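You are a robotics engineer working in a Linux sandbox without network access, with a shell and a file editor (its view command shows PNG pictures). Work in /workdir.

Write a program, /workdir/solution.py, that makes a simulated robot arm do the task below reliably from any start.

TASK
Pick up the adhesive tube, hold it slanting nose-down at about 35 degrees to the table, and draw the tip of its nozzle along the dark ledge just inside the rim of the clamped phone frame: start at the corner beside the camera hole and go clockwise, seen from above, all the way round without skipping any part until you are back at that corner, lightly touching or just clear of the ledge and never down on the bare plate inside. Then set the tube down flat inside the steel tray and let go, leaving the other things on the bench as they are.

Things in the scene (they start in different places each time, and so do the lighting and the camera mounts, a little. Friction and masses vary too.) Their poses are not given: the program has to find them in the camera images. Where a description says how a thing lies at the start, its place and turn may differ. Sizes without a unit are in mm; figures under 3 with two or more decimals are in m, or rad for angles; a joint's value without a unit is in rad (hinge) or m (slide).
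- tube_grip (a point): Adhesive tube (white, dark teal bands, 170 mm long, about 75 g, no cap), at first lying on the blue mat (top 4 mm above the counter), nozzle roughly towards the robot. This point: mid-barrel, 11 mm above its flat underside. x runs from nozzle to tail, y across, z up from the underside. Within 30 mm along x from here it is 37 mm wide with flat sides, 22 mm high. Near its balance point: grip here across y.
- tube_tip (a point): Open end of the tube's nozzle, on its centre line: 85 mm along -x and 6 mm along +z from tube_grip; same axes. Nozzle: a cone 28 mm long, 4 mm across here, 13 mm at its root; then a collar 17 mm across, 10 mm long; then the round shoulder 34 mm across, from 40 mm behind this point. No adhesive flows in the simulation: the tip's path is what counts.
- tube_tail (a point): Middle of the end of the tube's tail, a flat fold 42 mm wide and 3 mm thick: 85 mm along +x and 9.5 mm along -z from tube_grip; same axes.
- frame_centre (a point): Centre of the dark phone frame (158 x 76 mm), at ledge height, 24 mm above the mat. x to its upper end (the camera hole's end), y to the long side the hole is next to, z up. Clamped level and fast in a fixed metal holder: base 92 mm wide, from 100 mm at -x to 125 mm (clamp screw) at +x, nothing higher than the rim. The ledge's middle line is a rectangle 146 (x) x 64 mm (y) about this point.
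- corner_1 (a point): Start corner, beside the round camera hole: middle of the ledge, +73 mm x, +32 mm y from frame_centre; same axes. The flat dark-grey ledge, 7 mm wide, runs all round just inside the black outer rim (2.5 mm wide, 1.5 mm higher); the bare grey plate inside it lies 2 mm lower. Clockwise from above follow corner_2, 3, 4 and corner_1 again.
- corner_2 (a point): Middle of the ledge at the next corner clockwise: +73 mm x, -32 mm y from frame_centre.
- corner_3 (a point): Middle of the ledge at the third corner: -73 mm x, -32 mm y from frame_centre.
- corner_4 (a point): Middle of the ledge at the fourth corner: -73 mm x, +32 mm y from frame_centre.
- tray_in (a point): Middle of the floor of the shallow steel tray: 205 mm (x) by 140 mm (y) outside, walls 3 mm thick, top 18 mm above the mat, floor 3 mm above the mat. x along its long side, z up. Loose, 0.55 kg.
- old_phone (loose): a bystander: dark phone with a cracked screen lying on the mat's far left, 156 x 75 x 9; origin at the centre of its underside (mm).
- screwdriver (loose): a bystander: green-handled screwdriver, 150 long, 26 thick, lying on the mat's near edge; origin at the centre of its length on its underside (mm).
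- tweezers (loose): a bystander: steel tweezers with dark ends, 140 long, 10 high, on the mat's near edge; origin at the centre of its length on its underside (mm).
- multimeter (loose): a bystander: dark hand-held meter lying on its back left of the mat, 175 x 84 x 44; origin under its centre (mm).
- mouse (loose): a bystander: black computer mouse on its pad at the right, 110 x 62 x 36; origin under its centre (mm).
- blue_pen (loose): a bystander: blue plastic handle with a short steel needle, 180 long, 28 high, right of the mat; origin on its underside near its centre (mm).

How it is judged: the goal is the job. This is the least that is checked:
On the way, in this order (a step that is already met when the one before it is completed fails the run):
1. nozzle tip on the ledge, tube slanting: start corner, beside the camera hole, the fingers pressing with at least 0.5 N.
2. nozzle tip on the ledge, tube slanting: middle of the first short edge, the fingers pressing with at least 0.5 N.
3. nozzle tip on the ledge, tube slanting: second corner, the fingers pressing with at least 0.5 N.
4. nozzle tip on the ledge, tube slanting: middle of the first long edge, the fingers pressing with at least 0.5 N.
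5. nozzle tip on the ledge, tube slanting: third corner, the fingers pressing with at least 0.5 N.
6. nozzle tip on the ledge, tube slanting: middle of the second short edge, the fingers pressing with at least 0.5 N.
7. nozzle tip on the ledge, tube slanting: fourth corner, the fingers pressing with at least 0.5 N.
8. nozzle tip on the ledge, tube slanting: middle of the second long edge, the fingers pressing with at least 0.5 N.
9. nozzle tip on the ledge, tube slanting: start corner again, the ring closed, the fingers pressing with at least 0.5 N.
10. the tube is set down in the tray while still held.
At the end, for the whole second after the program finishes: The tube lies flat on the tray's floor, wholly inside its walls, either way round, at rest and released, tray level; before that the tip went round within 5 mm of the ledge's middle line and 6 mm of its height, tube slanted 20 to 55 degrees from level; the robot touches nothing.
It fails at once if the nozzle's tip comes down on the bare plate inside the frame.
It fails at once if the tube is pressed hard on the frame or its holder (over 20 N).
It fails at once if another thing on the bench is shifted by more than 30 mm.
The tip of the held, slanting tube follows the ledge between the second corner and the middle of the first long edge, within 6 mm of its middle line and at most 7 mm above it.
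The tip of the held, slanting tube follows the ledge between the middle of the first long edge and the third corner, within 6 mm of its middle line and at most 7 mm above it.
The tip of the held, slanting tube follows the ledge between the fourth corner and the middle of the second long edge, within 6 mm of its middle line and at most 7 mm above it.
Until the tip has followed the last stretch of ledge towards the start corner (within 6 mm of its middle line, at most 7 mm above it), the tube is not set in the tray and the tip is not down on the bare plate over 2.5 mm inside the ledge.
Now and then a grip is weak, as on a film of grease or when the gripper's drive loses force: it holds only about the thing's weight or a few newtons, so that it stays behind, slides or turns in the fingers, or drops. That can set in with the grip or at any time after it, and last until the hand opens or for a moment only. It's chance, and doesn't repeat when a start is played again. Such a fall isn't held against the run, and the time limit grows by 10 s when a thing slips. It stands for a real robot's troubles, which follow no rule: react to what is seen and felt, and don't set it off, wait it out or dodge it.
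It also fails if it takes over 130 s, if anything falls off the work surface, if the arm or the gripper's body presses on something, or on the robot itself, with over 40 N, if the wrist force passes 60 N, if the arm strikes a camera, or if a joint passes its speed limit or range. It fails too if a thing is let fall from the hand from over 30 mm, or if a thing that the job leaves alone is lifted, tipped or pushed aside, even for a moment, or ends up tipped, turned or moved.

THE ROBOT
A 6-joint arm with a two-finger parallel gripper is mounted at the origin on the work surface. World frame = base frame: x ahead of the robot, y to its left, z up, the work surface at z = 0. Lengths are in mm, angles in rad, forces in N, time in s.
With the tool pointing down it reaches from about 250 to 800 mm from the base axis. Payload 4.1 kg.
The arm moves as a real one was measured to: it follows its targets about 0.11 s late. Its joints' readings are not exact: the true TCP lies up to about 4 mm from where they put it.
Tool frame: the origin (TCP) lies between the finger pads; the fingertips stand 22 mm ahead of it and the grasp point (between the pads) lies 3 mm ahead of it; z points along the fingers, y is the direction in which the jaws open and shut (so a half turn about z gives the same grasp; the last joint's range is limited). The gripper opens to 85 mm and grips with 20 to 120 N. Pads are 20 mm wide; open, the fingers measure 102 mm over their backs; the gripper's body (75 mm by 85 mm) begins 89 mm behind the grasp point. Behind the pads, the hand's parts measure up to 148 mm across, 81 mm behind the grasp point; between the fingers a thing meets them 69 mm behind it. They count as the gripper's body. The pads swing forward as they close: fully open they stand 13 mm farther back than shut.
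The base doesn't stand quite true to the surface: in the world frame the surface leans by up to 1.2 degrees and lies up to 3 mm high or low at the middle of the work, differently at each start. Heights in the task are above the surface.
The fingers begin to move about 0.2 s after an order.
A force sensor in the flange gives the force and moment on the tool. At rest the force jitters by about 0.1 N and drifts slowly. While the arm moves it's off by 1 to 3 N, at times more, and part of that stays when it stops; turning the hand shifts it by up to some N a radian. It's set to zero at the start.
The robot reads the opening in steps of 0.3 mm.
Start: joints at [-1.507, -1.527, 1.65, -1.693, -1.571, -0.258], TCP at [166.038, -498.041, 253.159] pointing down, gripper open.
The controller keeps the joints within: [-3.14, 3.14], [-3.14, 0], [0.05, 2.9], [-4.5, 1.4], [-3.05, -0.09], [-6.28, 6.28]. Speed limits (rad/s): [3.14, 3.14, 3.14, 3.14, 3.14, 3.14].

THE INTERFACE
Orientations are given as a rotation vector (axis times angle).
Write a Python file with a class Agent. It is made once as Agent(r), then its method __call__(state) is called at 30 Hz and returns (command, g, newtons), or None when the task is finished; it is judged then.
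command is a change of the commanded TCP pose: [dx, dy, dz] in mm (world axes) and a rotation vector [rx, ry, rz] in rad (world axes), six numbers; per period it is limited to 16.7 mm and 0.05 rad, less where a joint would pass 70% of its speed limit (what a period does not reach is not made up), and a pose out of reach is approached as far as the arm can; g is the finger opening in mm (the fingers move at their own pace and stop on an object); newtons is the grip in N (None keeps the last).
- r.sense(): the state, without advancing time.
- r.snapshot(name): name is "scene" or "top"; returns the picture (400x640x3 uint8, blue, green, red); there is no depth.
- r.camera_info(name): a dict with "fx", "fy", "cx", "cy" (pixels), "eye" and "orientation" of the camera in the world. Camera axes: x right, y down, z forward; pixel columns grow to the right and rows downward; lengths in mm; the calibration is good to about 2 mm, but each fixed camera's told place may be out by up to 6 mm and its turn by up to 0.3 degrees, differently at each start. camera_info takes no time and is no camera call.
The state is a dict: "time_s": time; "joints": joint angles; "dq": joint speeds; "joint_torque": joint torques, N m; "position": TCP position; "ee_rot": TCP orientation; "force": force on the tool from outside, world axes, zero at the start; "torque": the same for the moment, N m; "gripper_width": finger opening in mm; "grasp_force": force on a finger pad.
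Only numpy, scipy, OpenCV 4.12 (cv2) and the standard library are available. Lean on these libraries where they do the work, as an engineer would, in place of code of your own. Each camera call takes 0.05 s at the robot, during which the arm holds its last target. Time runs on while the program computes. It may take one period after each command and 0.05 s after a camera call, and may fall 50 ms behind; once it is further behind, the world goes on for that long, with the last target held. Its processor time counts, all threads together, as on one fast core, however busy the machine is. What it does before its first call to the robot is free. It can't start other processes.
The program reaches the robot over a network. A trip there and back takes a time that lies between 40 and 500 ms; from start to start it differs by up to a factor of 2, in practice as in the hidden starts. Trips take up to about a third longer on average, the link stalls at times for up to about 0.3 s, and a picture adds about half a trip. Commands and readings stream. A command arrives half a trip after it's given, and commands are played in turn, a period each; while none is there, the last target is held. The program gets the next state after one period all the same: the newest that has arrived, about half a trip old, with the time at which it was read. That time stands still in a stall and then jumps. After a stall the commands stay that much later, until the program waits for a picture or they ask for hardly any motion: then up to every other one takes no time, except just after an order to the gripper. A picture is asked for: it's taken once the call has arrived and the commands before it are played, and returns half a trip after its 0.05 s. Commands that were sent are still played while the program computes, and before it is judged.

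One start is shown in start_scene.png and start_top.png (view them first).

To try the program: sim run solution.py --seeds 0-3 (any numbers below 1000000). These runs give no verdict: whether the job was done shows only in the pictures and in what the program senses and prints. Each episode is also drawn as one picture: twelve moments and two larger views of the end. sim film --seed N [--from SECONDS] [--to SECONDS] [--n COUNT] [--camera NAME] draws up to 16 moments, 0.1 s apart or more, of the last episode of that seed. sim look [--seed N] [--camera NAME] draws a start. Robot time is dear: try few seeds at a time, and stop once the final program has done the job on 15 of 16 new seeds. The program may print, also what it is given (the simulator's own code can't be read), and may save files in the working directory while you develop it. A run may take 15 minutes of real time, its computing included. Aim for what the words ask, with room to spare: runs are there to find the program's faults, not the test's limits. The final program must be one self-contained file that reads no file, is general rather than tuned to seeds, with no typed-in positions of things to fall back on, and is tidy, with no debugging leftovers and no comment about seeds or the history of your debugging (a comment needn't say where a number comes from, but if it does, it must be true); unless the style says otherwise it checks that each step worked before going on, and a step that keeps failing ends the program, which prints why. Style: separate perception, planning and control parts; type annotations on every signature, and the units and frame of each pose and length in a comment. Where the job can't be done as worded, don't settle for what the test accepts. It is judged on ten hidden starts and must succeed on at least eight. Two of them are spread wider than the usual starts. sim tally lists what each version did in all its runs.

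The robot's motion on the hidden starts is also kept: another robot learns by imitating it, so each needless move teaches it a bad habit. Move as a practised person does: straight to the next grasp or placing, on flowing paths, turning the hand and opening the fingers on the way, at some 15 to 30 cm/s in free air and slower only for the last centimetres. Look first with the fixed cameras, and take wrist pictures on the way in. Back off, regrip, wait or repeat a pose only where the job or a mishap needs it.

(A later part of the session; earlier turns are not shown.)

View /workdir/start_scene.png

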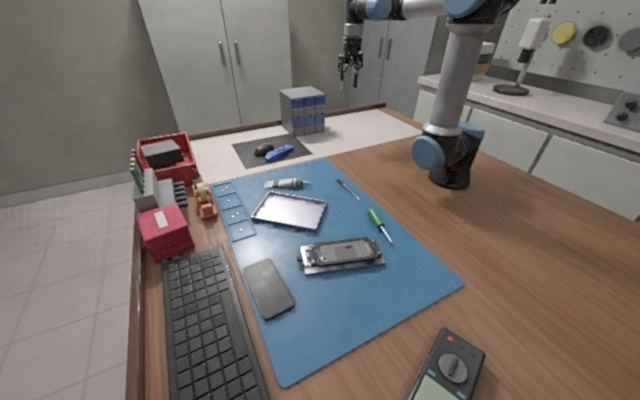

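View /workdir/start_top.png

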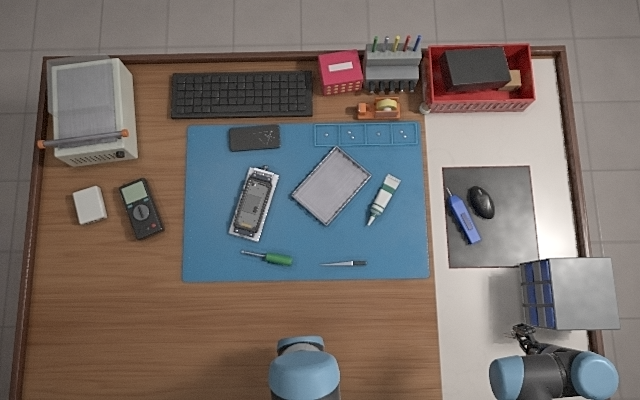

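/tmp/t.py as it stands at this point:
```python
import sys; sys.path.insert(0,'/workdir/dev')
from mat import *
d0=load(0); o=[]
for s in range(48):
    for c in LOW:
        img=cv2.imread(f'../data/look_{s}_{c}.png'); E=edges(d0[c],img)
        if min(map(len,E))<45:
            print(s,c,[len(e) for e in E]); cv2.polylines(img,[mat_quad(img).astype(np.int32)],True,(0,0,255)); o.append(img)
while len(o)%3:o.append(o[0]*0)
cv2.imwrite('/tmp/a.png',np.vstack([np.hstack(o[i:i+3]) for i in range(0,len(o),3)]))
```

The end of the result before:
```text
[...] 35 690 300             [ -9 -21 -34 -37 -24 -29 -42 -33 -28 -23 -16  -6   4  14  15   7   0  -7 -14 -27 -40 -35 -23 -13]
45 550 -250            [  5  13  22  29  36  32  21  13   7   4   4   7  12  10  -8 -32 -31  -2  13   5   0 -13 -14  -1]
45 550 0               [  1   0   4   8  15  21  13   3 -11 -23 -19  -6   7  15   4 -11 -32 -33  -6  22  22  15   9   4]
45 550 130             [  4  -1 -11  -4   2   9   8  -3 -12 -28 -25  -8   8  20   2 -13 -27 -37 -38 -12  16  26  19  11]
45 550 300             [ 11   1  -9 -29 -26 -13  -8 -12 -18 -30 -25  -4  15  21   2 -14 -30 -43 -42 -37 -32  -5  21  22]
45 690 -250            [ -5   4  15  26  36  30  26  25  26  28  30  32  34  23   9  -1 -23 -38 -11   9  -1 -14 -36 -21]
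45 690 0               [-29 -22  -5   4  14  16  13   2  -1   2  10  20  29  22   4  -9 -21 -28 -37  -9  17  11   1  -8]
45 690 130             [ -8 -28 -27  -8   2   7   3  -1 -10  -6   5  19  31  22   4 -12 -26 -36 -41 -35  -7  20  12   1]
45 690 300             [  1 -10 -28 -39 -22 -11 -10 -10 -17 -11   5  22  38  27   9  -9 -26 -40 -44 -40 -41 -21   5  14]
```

```bash
cd /workdir; cat > dev/base.py <<'E'
from __future__ import annotations

from dataclasses import dataclass, replace
from typing import Any, Callable, Generator, Optional, Sequence

import cv2
import numpy as np
from scipy.ndimage import gaussian_filter1d
from scipy.optimize import least_squares
from scipy.sparse import csr_matrix
from scipy.spatial.transform import Rotation

cv2.setNumThreads(1)

Array = np.ndarray
UP = np.array([0.0, 0.0, 1.0])
MAT_TOP = 4.0
LEDGE_HEIGHT = 24.0
TUBE_GRIP_HEIGHT = 11.0
TUBE_TIP = np.array([-85.0, 0.0, 6.0])


class Failure(Exception):
    """A step cannot be done; the message says why."""


@dataclass(frozen=True)
class Pose:
    """Rigid transform from a child frame to its parent frame."""
    rot: Array
    pos: Array

    def __matmul__(self, other: Pose) -> Pose:
        return Pose(self.rot @ other.rot, self(other.pos))

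    def __call__(self, points: Array) -> Array:
        return np.asarray(points, float) @ self.rot.T + self.pos

    def inverse(self) -> Pose:
        return Pose(self.rot.T, -self.pos @ self.rot)

    def shifted(self, offset: Array) -> Pose:
        return Pose(self.rot, self.pos + offset)


def turn(rotvec: Sequence[float]) -> Array:
    return cv2.Rodrigues(np.asarray(rotvec, float))[0]


def rotvec_of(rot: Array) -> Array:
    return Rotation.from_matrix(rot).as_rotvec()


def planar(x: float, y: float, z: float, yaw: float) -> Pose:
    return Pose(turn(UP * yaw), np.array([x, y, z], float))


def unit(vector: Array) -> Array:
    return vector / np.linalg.norm(vector, axis=-1, keepdims=True)


@dataclass(frozen=True)
class Camera:
    pose: Pose
    focal: Array
    centre: Array

    @staticmethod
    def from_info(info: dict[str, Any]) -> Camera:
        return Camera(Pose(turn(info["orientation"]), np.array(info["eye"], float)),
                      np.array([info["fx"], info["fy"]]), np.array([info["cx"], info["cy"]]))

    def project(self, points: Array) -> Array:
        local = (points - self.pose.pos) @ self.pose.rot
        return local[..., :2] / local[..., 2:] * self.focal + self.centre

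    def depth(self, points: Array) -> Array:
        return (points - self.pose.pos) @ self.pose.rot[:, 2]

    def corrected(self, change: Array) -> Camera:
        return replace(self, pose=Pose(turn(change[3:]) @ self.pose.rot, self.pose.pos + change[:3]))


def overhead(camera: Camera, image: Array, plane: Pose, size: Sequence[float], step: float) -> Array:
    """Resample image onto plane's xy: columns along x, rows along y, plane's origin in the middle."""
    cols, rows = (int(round(s / step)) for s in size)
    corners = np.array([[0, 0], [cols - 1, 0], [cols - 1, rows - 1], [0, rows - 1]], np.float32)
    local = np.c_[(corners - corners[2] / 2) * step, np.zeros(4)]
    warp = cv2.getPerspectiveTransform(corners, camera.project(plane(local)).astype(np.float32))
    return cv2.warpPerspective(image, warp, (cols, rows), flags=cv2.INTER_LINEAR | cv2.WARP_INVERSE_MAP)


QUADRANTS = np.array([[-1, -1], [1, -1], [1, 1], [-1, 1]])


def blueness(image: Array) -> Array:
    return image[..., 0].astype(np.float32) - image[..., 2]


def find_mat(camera: Camera, image: Array) -> tuple[Pose, Array]:
    span, step = 2000.0, 5.0
    view = overhead(camera, image, planar(0, 0, MAT_TOP, 0), (span, span), step).astype(np.float32)
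    mask = (blueness(view) > 12) & (view[..., 1] - view[..., 2] > 5)
    mask = cv2.morphologyEx(mask.astype(np.uint8), cv2.MORPH_OPEN, np.ones((3, 3)))
    contours = cv2.findContours(mask, cv2.RETR_EXTERNAL, cv2.CHAIN_APPROX_SIMPLE)[0]
    if not contours:
        raise Failure("the blue mat is not in view")
    middle, size, angle = cv2.minAreaRect(max(contours, key=cv2.contourArea))
    x, y = (np.array(middle) + 0.5) * step - span / 2
    return planar(x, y, 0, np.radians(angle)), np.array(size) * step


def mat_edges(camera: Camera, mat: Pose, size: Array) -> Array:
    """Ends of the mat's four outline edges (4 x 2 x 2 px); a side facing the camera is outlined at its foot."""
    ends = np.stack([QUADRANTS, np.roll(QUADRANTS, -1, 0)], 1) * size / 2
    middles = ends.mean(1)
    facing = ((mat.inverse()(camera.pose.pos)[:2] - middles) * middles).sum(1) > 0
    heights = np.where(facing, 0.0, MAT_TOP)[:, None, None] * np.ones((4, 2, 1))
    return camera.project(mat(np.concatenate([ends, heights], 2)))


def trace_edge(blue: Array, ends: Array, inside: Array, reach: float) -> Array:
    along = unit(ends[1] - ends[0])
    out = np.array([-along[1], along[0]])
    out *= np.sign(out @ (ends[0] - inside))
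    offsets = np.arange(-reach, reach + 0.01, 0.25)
    stations = ends[0] + np.linspace(0.05, 0.95, 240)[:, None] * (ends[1] - ends[0])
    grid = (stations[:, None] + offsets[:, None] * out).astype(np.float32)
    profiles = cv2.remap(blue, grid, None, cv2.INTER_LINEAR, borderMode=cv2.BORDER_REPLICATE)
    fall = -gaussian_filter1d(profiles.reshape(60, 4, -1).mean(1), 2.0, axis=1, order=1)
    peak = fall[:, 8:-8].argmax(1) + 8
    window = peak[:, None] + np.arange(-8, 9)
    weight = np.take_along_axis(fall, window, 1)
    clear = weight.sum(1) > 15
    if clear.sum() < 15:
        raise Failure("an edge of the mat is not to be seen")
    weight = np.clip(weight - 0.3 * weight[:, 8:9], 1e-6, None)
    shift = (weight * offsets[window]).sum(1) / weight.sum(1)
    place = np.linspace(-1, 1, 60)[clear]
    shift = shift[clear]
    pairs = np.transpose(np.triu_indices(len(place), len(place) // 3))
    slopes = np.diff(shift[pairs]).ravel() / np.diff(place[pairs]).ravel()
    misses = np.abs(shift - shift[pairs[:, :1]] - slopes[:, None] * (place - place[pairs[:, :1]]))
    inliers = misses[np.minimum(misses, 0.5).sum(1).argmin()] < 0.5
    line = np.polyval(np.polyfit(place[inliers], shift[inliers], 1), [-1, 1])
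    return stations.reshape(60, 4, 2).mean(1)[[0, -1]] + line[:, None] * out


def calibrate(cameras: Sequence[Camera], images: Sequence[Array]) -> tuple[list[Camera], Pose]:
    mat, size = find_mat(cameras[0], images[0])
    seen = []
    for camera, image in zip(cameras, images):
        edges = mat_edges(camera, mat, size)
        inside = edges.mean((0, 1))
        for reach in (14.0, 4.0):
            edges = np.array([trace_edge(blueness(image), ends, inside, reach) for ends in edges])
        seen.append(edges)
    spread = np.r_[np.tile([3.5] * 3 + [np.radians(0.17)] * 3, 2),
                   100, 100, 2.0, np.radians([0.8, 0.8, 10]), 100, 100]

    def unpack(x: Array) -> tuple[list[Camera], Pose, Array]:
        x = x * spread
        return ([cameras[0].corrected(x[:6]), cameras[1].corrected(x[6:12])],
                Pose(turn(x[15:18]) @ mat.rot, mat.pos + x[12:15]), size + x[18:])

    def residuals(x: Array) -> Array:
        fitted, pose, extent = unpack(x)
        ends = np.concatenate([mat_edges(camera, pose, extent) for camera in fitted])
        normals = unit(ends[:, 1] - ends[:, 0]) @ np.array([[0, 1], [-1, 0]])
        misses = np.einsum("eki,ei->ek", np.concatenate(seen) - ends[:, :1], normals)
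        return np.r_[misses.ravel() / 0.2, x]

    result = least_squares(residuals, np.zeros(20), method="lm", ftol=1e-4)
    fitted, pose, _ = unpack(result.x)
    calibrate.cost = result.cost
    lean = np.cross(UP, pose.rot[:, 2])
    return fitted, Pose(turn(lean), pose(UP * MAT_TOP))


@dataclass(frozen=True)
class Mesh:
    quads: Array
    normals: Array
    looks: Array
    layer: Array


def loft(rings: Sequence[Array]) -> Array:
    """Quads (bands x segments x 4 x 3) between consecutive closed outlines."""
    here = np.array(rings, float)
    ahead = np.roll(here, -1, 1)
    return np.stack([here[:-1], ahead[:-1], ahead[1:], here[1:]], 2)


def normals_of(quads: Array) -> Array:
    return unit(np.cross(quads[:, 2] - quads[:, 0], quads[:, 3] - quads[:, 1]))


def outline(length: float, width: float, z: float, radius: float = 0.0, x: float = 0.0, y: float = 0.0) -> Array:
    angles = (np.arange(4)[:, None] + 2 + np.linspace(0, 1, 4)) * np.pi / 2
    arcs = max(radius, 0.01) * np.stack([np.cos(angles), np.sin(angles)], -1)
    points = (QUADRANTS[:, None] * (np.array([length, width]) / 2 - radius) + arcs).reshape(-1, 2)
    return np.c_[points + [x, y], np.full(16, z)]


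def stacked_mesh(parts: Sequence[tuple[int, Sequence[Array]]]) -> Mesh:
    """Parts (material, outlines) are painted in the order given; a single outline is a flat patch."""
    quads, material, layer = [], [], []
    for index, (kind, rings) in enumerate(parts):
        if len(rings) == 1:
            ring = rings[0]
            faces = np.stack([ring[:7], ring[1:8], ring[14:7:-1], ring[15:8:-1]], 1)
        else:
            faces = loft(rings).reshape(-1, 4, 3)
        faces = faces[np.linalg.norm(np.cross(faces[:, 2] - faces[:, 0], faces[:, 3] - faces[:, 1]), axis=1) > 0.5]
        quads.append(faces)
        material += [kind] * len(faces)
        layer += [index] * len(faces)
    quads = np.concatenate(quads)
    return Mesh(quads, normals_of(quads), np.eye(max(material) + 1)[material], np.array(layer))


def frame_mesh(p=(-14., -5., 10., 9., 60., 20., 69., 28.)) -> Mesh:
    base, jaw, rim, ledge, plate, shield, dark, strip = range(8)
    return stacked_mesh([
        (base, [outline(212, 92, -24, x=4), outline(212, 92, p[0], x=4)]),
        (base, [outline(212, 92, p[0], x=4)]),
        (jaw, [outline(190, 62, p[0], x=2), outline(190, 62, 0, x=2)]),
        (jaw, [outline(190, 62, 0, x=2)]),
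        (rim, [outline(158, 76, p[1], p[2]), outline(158, 76, 1.5, p[2])]),
        (plate, [outline(139, 57, -2)]),
        (shield, [outline(56, 44, -2, x=0, y=3)]),
        (dark, [outline(18, 12, -2, x=-12, y=-12)]),
        (dark, [outline(9, 9, -2, 4.5, 58, 18)]),
        (dark, [outline(3, 28, -2, x=65, y=-10)]),
        (strip, [outline(10, 32, -2, x=-64)]),
        (ledge, [outline(139, 57, 0, p[3]), outline(139, 57, -2, p[3])]),
        (ledge, [outline(153, 71, 0, p[2] - 2.5), outline(139, 57, 0, p[3])]),
        *[(ledge, [outline(15, 15, 0, 7.5, *(corner * [67.5, 26.5]))]) for corner in QUADRANTS],
        (rim, [outline(153, 71, 1.5, p[2] - 2.5), outline(153, 71, 0, p[2] - 2.5)]),
        (rim, [outline(158, 76, 1.5, p[2]), outline(153, 71, 1.5, p[2] - 2.5)])])


def tray_mesh() -> Mesh:
    floor, inner, edge, outer = range(4)
    return stacked_mesh([
        (floor, [outline(199, 134, 0)]),
        (inner, [outline(199, 134, 15), outline(199, 134, 0)]),
        (outer, [outline(205, 140, -3), outline(205, 140, 15)]),
        (edge, [outline(205, 140, 15), outline(199, 134, 15)])])


SECTIONS = [(-85, 0.1, 0.1, 6, 2, 0), (-85, 2, 2, 6, 2, 0), (-71, 4.25, 4.25, 6, 2, 0), (-57, 6.5, 6.5, 6, 2, 1), (-57, 8.5, 8.5, 6, 2, 1),
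            (-47, 8.5, 8.5, 6, 2, 0), (-40, 17, 17, 6, 2, 1), (-35, 17, 17, 6, 2, 0), (-22, 17.5, 15, 4, 2.3, 1),
            (-18, 17.5, 14.5, 3.5, 2.3, 0), (5, 18.5, 11, 0, 3, 0), (33, 19.5, 7.5, -3.5, 3, 1), (52, 20, 5, -6, 3, 0),
            (75, 21, 1.5, -9.5, 4, 0), (85, 21, 1.5, -9.5, 4, 0), (85, 0.1, 0.1, -9.5, 2, 0)]


def tube_mesh(sections=SECTIONS) -> Mesh:
    angles = np.linspace(0, 2 * np.pi, 20, endpoint=False)
    circle = np.stack([np.cos(angles), np.sin(angles)], 1)
    rings = [np.c_[np.full(20, x), np.sign(circle) * np.abs(circle) ** (2 / power) * [half_y, half_z] + [0, z]]
             for x, half_y, half_z, z, power, _ in sections]
    quads = loft(rings).reshape(-1, 4, 3)
    normals = normals_of(quads)
    teal = np.repeat([s[5] for s in sections[:-1]], 20)[:, None]
    looks = np.c_[1 - teal, teal, normals * (1 - 0.6 * teal)]
    return Mesh(quads, normals, looks, np.zeros(len(quads)))


@dataclass(frozen=True)
class View:
    camera: Camera
    image: Array
    blur: float
    backdrop: Optional[Array] = None
    usable: Optional[Array] = None


def render(mesh: Mesh, pose: Pose, camera: Camera, box: Array, fine: int = 6) -> Array:
    """Per pixel of box: coverage, coverage-weighted model point, then the mesh's appearance terms."""
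    cols, rows = box[1] - box[0]
    middles = mesh.quads.mean(1)
    sight = middles - pose.inverse()(camera.pose.pos)
    order = np.lexsort((-np.linalg.norm(sight, axis=1), mesh.layer))
    order = order[(sight * mesh.normals).sum(1)[order] < 0]
    corners = (camera.project(pose(mesh.quads[order])) - box[0] + 0.5) * fine - 0.5
    labels = np.zeros((rows * fine, cols * fine), np.int32)
    for face, polygon in zip(order.tolist(), np.rint(corners * 16).astype(np.int32)):
        cv2.fillConvexPoly(labels, polygon, face + 1, shift=4)
    labels = labels.reshape(rows, fine, cols, fine).transpose(0, 2, 1, 3).ravel()
    table = np.pad(np.c_[np.ones(len(middles)), middles, mesh.looks], ((1, 0), (0, 0))).astype(np.float32)
    shares = csr_matrix((np.full(labels.size, fine ** -2.0, np.float32), labels,
                         np.arange(0, labels.size + 1, fine ** 2)), (rows * cols, len(table)))
    return (shares @ table).reshape(rows, cols, -1)


def box_around(camera: Camera, points: Array, margin: float, shape: Sequence[int]) -> Array:
    pixels = camera.project(points.reshape(-1, 3))
    return np.clip([pixels.min(0) - margin, pixels.max(0) + margin + 1], 0, shape[1::-1]).astype(int)


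def smooth(image: Array, sigma: float) -> Array:
    return cv2.GaussianBlur(image, (0, 0), sigma) if sigma > 0 else image


def compare(mesh: Mesh, pose: Pose, view: View, extra: float, dbg=None) -> tuple[Array, Array, float]:
    """Normal equations for a twist in the model frame, and the share of contrast that the model explains."""
    box = box_around(view.camera, pose(mesh.quads), 4 + 2 * extra, view.image.shape)
    window = np.s_[box[0, 1]:box[1, 1], box[0, 0]:box[1, 0]]
    sharp = render(mesh, pose, view.camera, box, 3 if extra else 6)
    layers = smooth(sharp, np.hypot(view.blur, extra))
    cover = layers[..., 0]
    keep = cv2.dilate(cover, np.ones((3, 3))) > 0.02
    if view.usable is not None:
        keep &= smooth(view.usable[window], extra) > 0.9
    if keep.sum() < 30:
        return np.zeros((6, 6)), np.zeros(6), 0.0
    seen = smooth(view.image[window], extra)[keep]
    rows, cols = np.nonzero(keep)
    ramp = np.c_[np.ones(len(rows)), (cols - cols.mean()) / 30, (rows - rows.mean()) / 30]
    ground = np.ones_like(seen) * 100 if view.backdrop is None else smooth(view.backdrop[window], extra)[keep]
    slope_v, slope_u = (g[keep] for g in np.gradient(layers, axis=(0, 1)))
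    here = layers[keep]
    wide = smooth(sharp[..., :4].copy(), 1.5 + extra)[keep]
    points = wide[:, 1:] / np.maximum(wide[:, :1], 1e-6)
    moves = np.concatenate([np.broadcast_to(np.eye(3), (len(points), 3, 3)), np.cross(np.eye(3), points[:, None]) * 0.01], 1)
    flow = (view.camera.project(pose(points[:, None] + moves)) - view.camera.project(pose(points))[:, None]) \
        * np.repeat([1, 100], 3)[:, None]
    terms = np.stack([np.c_[here[:, 4:], (1 - here[:, :1]) * ground[:, c:c + 1] / 100 * ramp] for c in range(3)])
    count = here.shape[1] - 4
    weight = np.ones(len(seen))
    for _ in range(3):
        weighted = (terms * weight[:, None]).transpose(0, 2, 1)
        solver = np.linalg.solve(weighted @ terms + 1e-3 * np.eye(count + 3), weighted)
        colours = solver @ seen.T[..., None]
        error = seen.T - (terms @ colours)[..., 0]
        size = np.sqrt((error ** 2).mean(0))
        noise = max(1.5 * np.median(size), 2.0)
        last, weight = weight, 1 / (1 + (size / (2 * noise)) ** 2)
    behind = ground.T / 100 * (ramp @ colours[:, count:])[..., 0]
    du, dv = ((g[:, 4:] @ colours[:, :count])[..., 0] - g[:, 0] * behind for g in (slope_u, slope_v))
    jacobian = -(du[..., None] * flow[..., 0] + dv[..., None] * flow[..., 1])
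    jacobian -= terms @ (solver @ jacobian)
    scaled = (jacobian * last[:, None]).reshape(-1, 6).T / (25 * noise ** 2)
    plain = ground[..., None] * ramp[:, None]
    rest = np.array([seen[:, c] - plain[:, c] @ np.linalg.lstsq(plain[:, c], seen[:, c], rcond=None)[0] for c in range(3)])
    if dbg is not None:
        a = view.image[window].copy(); b = a * 0; b[keep] = seen - error.T; e = b * 0; e[keep] = 128 + 3 * error.T
        dbg.append((np.hstack([a, b, e]), error, noise))
    return scaled @ jacobian.reshape(-1, 6), scaled @ error.ravel(), 1 - np.abs(error).mean() / np.abs(rest).mean()


@dataclass(frozen=True)
class Fit:
    pose: Pose
    match: Array
    info: Array


def fit(mesh: Mesh, guess: Pose, views: Sequence[View], spread: Array,
        blurs: Sequence[float] = (1.5, 1.5, 0.8, 0, 0, 0)) -> Fit:
    twist, pose = np.zeros(6), guess
    prior = np.diag(1 / np.maximum(spread, 1e-5) ** 2)
    for extra in blurs:
        hessians, gradients, match = zip(*(compare(mesh, pose, view, extra) for view in views))
        twist += np.linalg.solve(sum(hessians) + prior, sum(gradients) - prior @ twist)
        pose = guess @ Pose(turn(twist[3:]), twist[:3].copy())
    return Fit(pose, np.array(match), sum(hessians) + prior)


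def sketch(size: Sequence[float], patches: Sequence[tuple], step: float) -> Array:
    cols, rows = (int(round(s / step)) for s in size)
    canvas = np.full((rows * 8, cols * 8, 3), (160, 125, 75), np.float32)
    for x0, x1, half0, half1, colour in patches:
        corners = np.array([[x0, -half0], [x1, -half1], [x1, half1], [x0, half0]]) * 8 / step + [cols * 4, rows * 4]
        cv2.fillConvexPoly(canvas, corners.astype(np.int32), colour)
    return cv2.resize(canvas, (cols, rows), interpolation=cv2.INTER_AREA)


WHITE, TEAL = (200, 200, 200), (100, 120, 65)
FRAME_SKETCH = sketch((230, 110), [(-102, 110, 46, 46, (140,) * 3), (-93, 100, 31, 31, (80,) * 3), (-79, 79, 38, 38, (60,) * 3),
                                   (-70, 70, 28.5, 28.5, (130,) * 3), (-69, -59, 16, 16, (110, 150, 175))], 5)
TUBE_SKETCH = sketch((190, 60), [(-85, -57, 2, 6.5, WHITE), (-57, -45, 8.5, 8.5, TEAL), (-45, 85, 17, 21, WHITE),
                                 (-37, -32, 17, 17, TEAL), (-21, -17, 17, 17, TEAL), (33, 52, 19, 20, TEAL)], 5)
TRAY_SKETCH = blueness(sketch((235, 170), [(-102.5, 102.5, 70, 70, WHITE)], 5))


def search(camera: Camera, image: Array, plane: Pose, pattern: Array, yaws: Array, size: Sequence[float]) -> tuple[Pose, float]:
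    best, best_score = plane, -1.0
    for yaw in yaws:
        turned = plane @ planar(0, 0, 0, yaw)
        extent = np.abs(turn(UP * yaw)[:2, :2]) @ size
        scores = cv2.matchTemplate(overhead(camera, image, turned, extent, 5.0), pattern, cv2.TM_CCOEFF_NORMED)
        _, score, _, place = cv2.minMaxLoc(scores)
        if score > best_score:
            best, best_score = turned @ planar(*(np.array(place) - (np.array(scores.shape[::-1]) - 1) / 2) * 5, 0, 0), score
    return best, best_score


FRAME_MESH, TRAY_MESH, TUBE_MESH = frame_mesh(), tray_mesh(), tube_mesh()
FLAT = np.array([10, 10, 0, 0, 0, 0.2])


def prepare(name: str, camera: Camera, picture: Array) -> View:
    image = picture.astype(np.float32)
    return View(camera, smooth(image, 0.7), 0.6) if name == "top" else View(camera, image, 0.75)


def survey(infos, pictures):
    cams, mat = calibrate([Camera.from_info(i) for i in infos], pictures)
    views = [prepare(n, c, p) for n, c, p in zip(("top", "scene"), cams, pictures)]
    top = views[0]; out = {}
    for name, mesh, image, pattern, z0, z1, yaws in (
            ("frame", FRAME_MESH, top.image, FRAME_SKETCH, 24, 24, range(-60, 61, 8)),
            ("tube", TUBE_MESH, top.image, TUBE_SKETCH, 18, 11, range(-80, 81, 8)),
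            ("tray", TRAY_MESH, blueness(top.image), TRAY_SKETCH, 15, 3, range(-90, 90, 8))):
        pose, score = search(top.camera, image, mat @ planar(0, 0, z0, 0), pattern, np.radians(yaws), (560, 800))
        out[name] = fit(mesh, pose @ planar(0, 0, z1 - z0, 0), views, FLAT), score
    return views, mat, out
E
cat > dev/t1.py <<'E'
from base import *
import pickle,time,c
np.set_printoptions(suppress=True,precision=2,linewidth=170)
o=[]
for i in range(8):
    d=c.load(i); t=time.process_time()
    views,mat,out=survey([d['top'],d['scene']],[d['top_img'],d['scene_img']])
    print(i,'t',round(time.process_time()-t,2),mat.pos,np.degrees(rotvec_of(mat.rot)),round(calibrate.cost,1))
    for (n,(f,s)),m in zip(out.items(),(FRAME_MESH,TUBE_MESH,TRAY_MESH)):
        a,b=[fit(m,f.pose,[v],FLAT,(0,0,0,0)).pose for v in views]; e=a.inverse()@b
        print('  ',n,round(s,2),f.match,f.pose.pos,'scene-top',e.pos,np.degrees(rotvec_of(e.rot))[2].round(2),'sd',np.sqrt(np.diag(np.linalg.inv(f.info)))[:2])
        if i in (0,3,7):
          for v in views:
            g=[];compare(m,f.pose,v,0,g); im=np.zeros((100,330,3)); x=g[0][0][:100,:330]; im[:x.shape[0],:x.shape[1]]=x; o.append(im)
cv2.imwrite('/tmp/a.png',cv2.resize(np.vstack([np.hstack(o[i:i+2]) for i in range(0,12,2)]),None,fx=2.8,fy=2.8,interpolation=cv2.INTER_NEAREST))
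E
cd dev; OPENBLAS_NUM_THREADS=1 python3 t1.py
```

View /tmp/a.png

```text
0 t 0.55 [588.43  -1.08   5.21] [0.83 0.35 0.  ] 6.0
   frame 0.65 [0.5  0.54] [531.48 232.93  32.95] scene-top [-1.02  1.44  0.  ] 0.13 sd [0.18 0.12]
   tube 0.84 [0.77 0.72] [610.12  19.53  16.37] scene-top [ 0.61 -2.    0.  ] -0.65 sd [0.16 0.27]
   tray 0.94 [0.56 0.42] [ 495.16 -166.18    6.39] scene-top [ 1.53  4.36 -0.  ] -2.77 sd [0.34 0.3 ]
1 t 0.54 [589.05   3.74   3.19] [0.15 1.09 0.  ] 4.1
   frame 0.71 [0.63 0.43] [ 559.29 -217.97   27.19] scene-top [-0.13  1.6   0.  ] 2.32 sd [0.2  0.12]
   tube 0.82 [0.72 0.82] [500.44 -71.08  15.69] scene-top [-0.51 -2.46 -0.  ] 0.46 sd [0.21 0.28]
   tray 0.93 [0.56 0.52] [589.36 144.81   6.55] scene-top [-4.28 -1.03  0.  ] -3.06 sd [0.25 0.28]
2 t 0.54 [590.42   1.23   3.41] [ 1.1  -0.14  0.  ] 5.2
   frame 0.67 [0.53 0.51] [599.08  90.88  29.17] scene-top [-0.23  1.42 -0.  ] 0.38 sd [0.2  0.14]
   tube 0.73 [0.7  0.79] [555.68 277.56  19.66] scene-top [0.39 0.23 0.  ] -0.12 sd [0.13 0.21]
   tray 0.94 [0.55 0.53] [ 618.15 -132.46    3.9 ] scene-top [-0.22 -1.07  0.  ] -0.29 sd [0.31 0.25]
3 t 0.53 [589.95  -1.43   3.26] [ 0.06 -0.76  0.  ] 5.8
   frame 0.72 [0.63 0.61] [ 554.55 -257.26   26.53] scene-top [ 1.03  3.36 -0.  ] 0.38 sd [0.2  0.12]
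   tube 0.81 [0.8  0.85] [540.22  63.7   13.67] scene-top [ 0.08 -0.29  0.  ] 0.41 sd [0.16 0.24]
   tray 0.92 [0.6  0.57] [564.84 239.83   6.17] scene-top [1.94 3.44 0.  ] -0.99 sd [0.19 0.17]
4 t 0.53 [587.26   1.79   4.7 ] [0.02 0.83 0.  ] 3.2
   frame 0.68 [0.54 0.39] [588.78  44.52  28.7 ] scene-top [ 0.33  2.26 -0.  ] 2.11 sd [0.28 0.17]
   tube 0.84 [0.78 0.71] [593.95 226.48  15.7 ] scene-top [ 0.19 -0.14  0.  ] -0.29 sd [0.16 0.25]
   tray 0.94 [0.62 0.6 ] [ 580.17 -192.81    7.73] scene-top [-4.91  2.23  0.  ] 0.23 sd [0.42 0.23]
5 t 0.52 [590.27   0.43   4.03] [0.95 0.26 0.  ] 3.2
   frame 0.66 [0.47 0.48] [494.56 236.    32.37] scene-top [-0.59  1.76  0.  ] 0.69 sd [0.19 0.13]
   tube 0.77 [0.75 0.73] [ 547.24 -216.73   11.64] scene-top [ 1.03 -3.21  0.  ] 0.16 sd [0.21 0.32]
   tray 0.94 [0.52 0.48] [512.57 -37.78   6.76] scene-top [3.29 4.69 0.  ] 1.67 sd [0.28 0.2 ]
6 t 0.54 [592.44  -0.85   4.24] [0.22 0.83 0.  ] 4.4
   frame 0.78 [0.68 0.44] [577.48 222.79  29.32] scene-top [-1.32  0.68  0.  ] 0.0 sd [0.17 0.1 ]
   tube 0.91 [0.78 0.73] [ 510.2  -238.11   15.53] scene-top [-1.66 -3.95 -0.  ] 0.05 sd [0.18 0.27]
   tray 0.91 [0.46 0.51] [531.69 -23.33   8.04] scene-top [-0.15 -0.69 -0.  ] -3.34 sd [0.42 0.34]
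7 t 0.54 [587.79  -1.93   3.72] [0.74 0.03 0.  ] 13.6
   frame 0.6 [0.45 0.59] [593.06 221.03  30.61] scene-top [-0.95  1.12  0.  ] -0.95 sd [0.19 0.12]
   tube 0.74 [0.69 0.78] [563.06 108.43  16.17] scene-top [ 0.41 -0.79  0.  ] 0.22 sd [0.22 0.34]
   tray 0.92 [0.57 0.51] [ 484.64 -247.16    3.59] scene-top [1.22 3.45 0.  ] -0.92 sd [0.3  0.25]
[ WARN:0@6.538] global loadsave.cpp:1063 imwrite_ Unsupported depth image for selected encoder is fallbacked to CV_8U.
```

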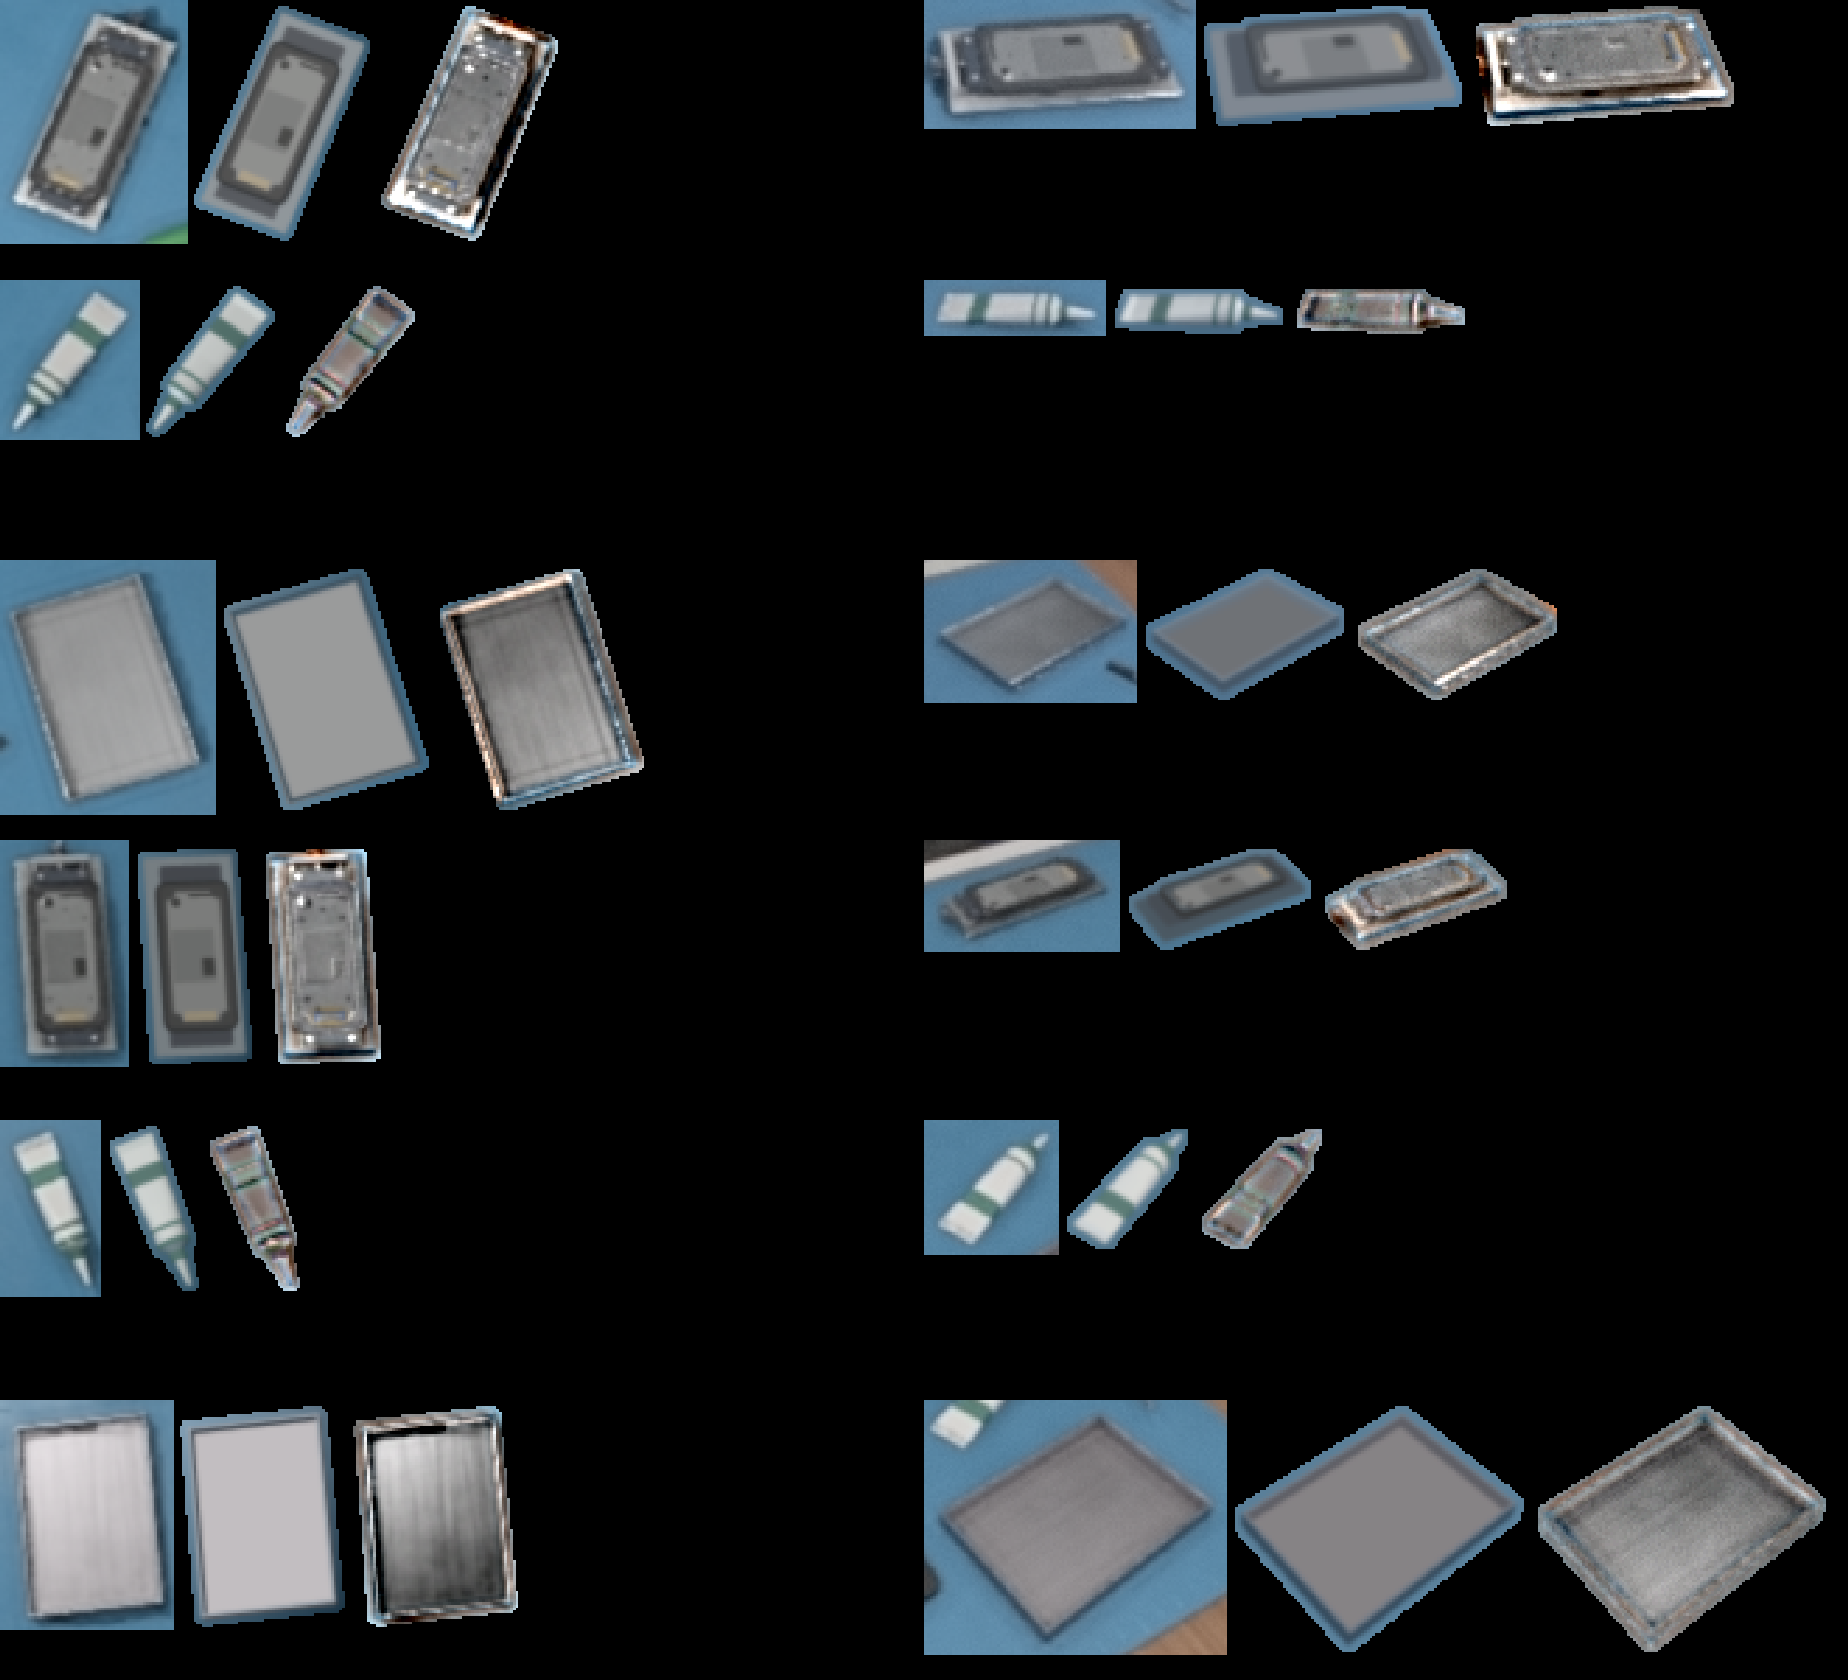

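```bash
cd /workdir; cat > dev/exp1.py <<'E'
import sys; sys.path.insert(0,'/workdir/dev')
from base import *
import pickle
DT=1/30
def ease(t,T,r):
    def I(t):
        t=max(t,0.); return t-r/2 if t>r else t/2-r/(2*np.pi)*np.sin(np.pi*t/r)
    return (I(t)-I(t-(T-r)))/(T-r)
class Agent:
    def __init__(s,r):
        s.r=r; s.log=[]; s.pics={}; s.g=85; s.N=40; s.tag=''
        s.infos=[r.camera_info(c) for c in ('top','scene')]
        s.st=r.sense(); s.cmd=Pose(turn(s.st['ee_rot']),np.array(s.st['position'])); s.gen=s.run()
    def __call__(s,st):
        s.st=st; s.log.append((s.tag,st,s.cmd.pos,s.cmd.rot,s.g))
        p=next(s.gen,None)
        if p is None:
            pickle.dump(dict(log=s.log,pics=s.pics,infos=s.infos),open('/workdir/data/exp1.pkl','wb')); return None
        c=np.r_[p.pos-s.cmd.pos,rotvec_of(p.rot@s.cmd.rot.T)]; s.cmd=p
        return c,s.g,s.N
    def move(s,p,v=250,stop=None,r=.4):
        a=s.cmd; w=rotvec_of(p.rot@a.rot.T); T=max(np.linalg.norm(p.pos-a.pos)/v,np.linalg.norm(w)/1.,r)+r
        for k in range(1,int(T/DT)+2):
            if stop and stop(): return
            f=ease(k*DT,T,r); yield Pose(turn(w*f)@a.rot,a.pos+f*(p.pos-a.pos))
    def wait(s,T):
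        for k in range(int(T/DT)): yield s.cmd
    def snap(s,n,cams=('top','scene')):
        s.pics[n]=([s.r.snapshot(c) for c in cams],s.r.sense()); return s.pics[n][0]
    def run(s):
        views,mat,out=survey(s.infos,s.snap('start'))
        tube,frame=out['tube'][0].pose,out['frame'][0].pose
        b=np.radians(35); down=np.diag([1.,-1,-1]); Rg=turn([0,b,0])@down
        G=Pose(Rg,np.array([0,0,-11+5+10*np.sin(b)])-Rg[:,2]*20+[-8,0,0])
        if (s.cmd.rot[:,0]@(tube@G).rot[:,0])<0: print('flip')
        s.G=G; g=tube@G; s.g=65; s.tag='approach'
        yield from s.move(g.shifted(UP*80)); yield from s.move(g.shifted(UP*10),120); s.tag='down'
        yield from s.move(g,20); yield from s.wait(.4); s.snap('pre')
        s.tag='close'; s.g=0; yield from s.wait(1.5); s.snap('closed'); s.tag='lift'
        yield from s.move(g.shifted(UP*100)); yield from s.wait(.5); s.snap('lifted')
        for lean in (20,10,0):
            s.tag='hover'; Rt=turn([0,-np.radians(35-lean),0]); t=Pose(Rt,frame([73,32,20])-Rt@TUBE_TIP)
            yield from s.move(t@G); yield from s.wait(.3); s.snap(f'h{lean}')
        s.tag='trace'
        for c in ([73,-32,20],[-73,-32,20],[-73,32,20]):
            yield from s.move(Pose(Rt,frame(c)-Rt@TUBE_TIP)@G,45,r=.25)
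        yield from s.wait(.3); s.snap('c4')
        s.tag='up'; yield from s.move(s.cmd.shifted(UP*100))
        cam=views[1].camera; P=cam.pose([0,0,230.])
        s.tag='show'
        R0=turn([0,0,.3])@turn([0,-np.radians(75),0])@down
        for k,a in enumerate((0,-50,-100,-150)):
            yield from s.move(Pose(R0@turn([0,0,np.radians(a)]),P)); yield from s.wait(.4); s.snap(f'show{k}',('scene',)*2)
        yield from s.move(Pose(R0,P+[-80,-80,-80]))
        s.tag='back'; Rt=tube.rot@Rt; t=Pose(Rt,tube([-70,0,-11+10])-Rt@TUBE_TIP)@G
        yield from s.move(t.shifted(UP*80)); yield from s.move(t,100); yield from s.wait(1); s.snap('pretouch')
        f0=s.st['force'][2]; s.tag='tip'
        yield from s.move(t.shifted(-UP*18),3,lambda:s.st['force'][2]-f0>6); yield from s.wait(.8); s.snap('touch')
        s.tag='tipup'; yield from s.move(t,10); yield from s.wait(.5); s.snap('posttouch')
        yield from s.move(g.shifted(UP*40)); yield from s.move(g.shifted(UP*6),80); yield from s.wait(.8)
        f0=s.st['force'][2]; s.tag='set'
        yield from s.move(g.shifted(-UP*6),3,lambda:s.st['force'][2]-f0>12); yield from s.wait(.8)
        s.tag='open'; s.g=60; yield from s.wait(1.2); s.tag='mat'; f0=s.st['force'][2]
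        yield from s.move(g.shifted(-UP*15),3,lambda:s.st['force'][2]-f0>8); yield from s.wait(.8); s.tag='end'
        yield from s.move(g.shifted(UP*100)); yield from s.wait(.3)
E
sim run dev/exp1.py --seeds 7
```

```text
seed 7: ran (70.79 s, 0.61 s of it while the program computed)
  peaks (forces smoothed over 0.04 s; joint_speed as a share of its limit): {'wrist_N': 31.23, 'joint_speed': 0.44}
seed 7 drawn, picture: /workdir/pics/film_10_7.png
1 run
```

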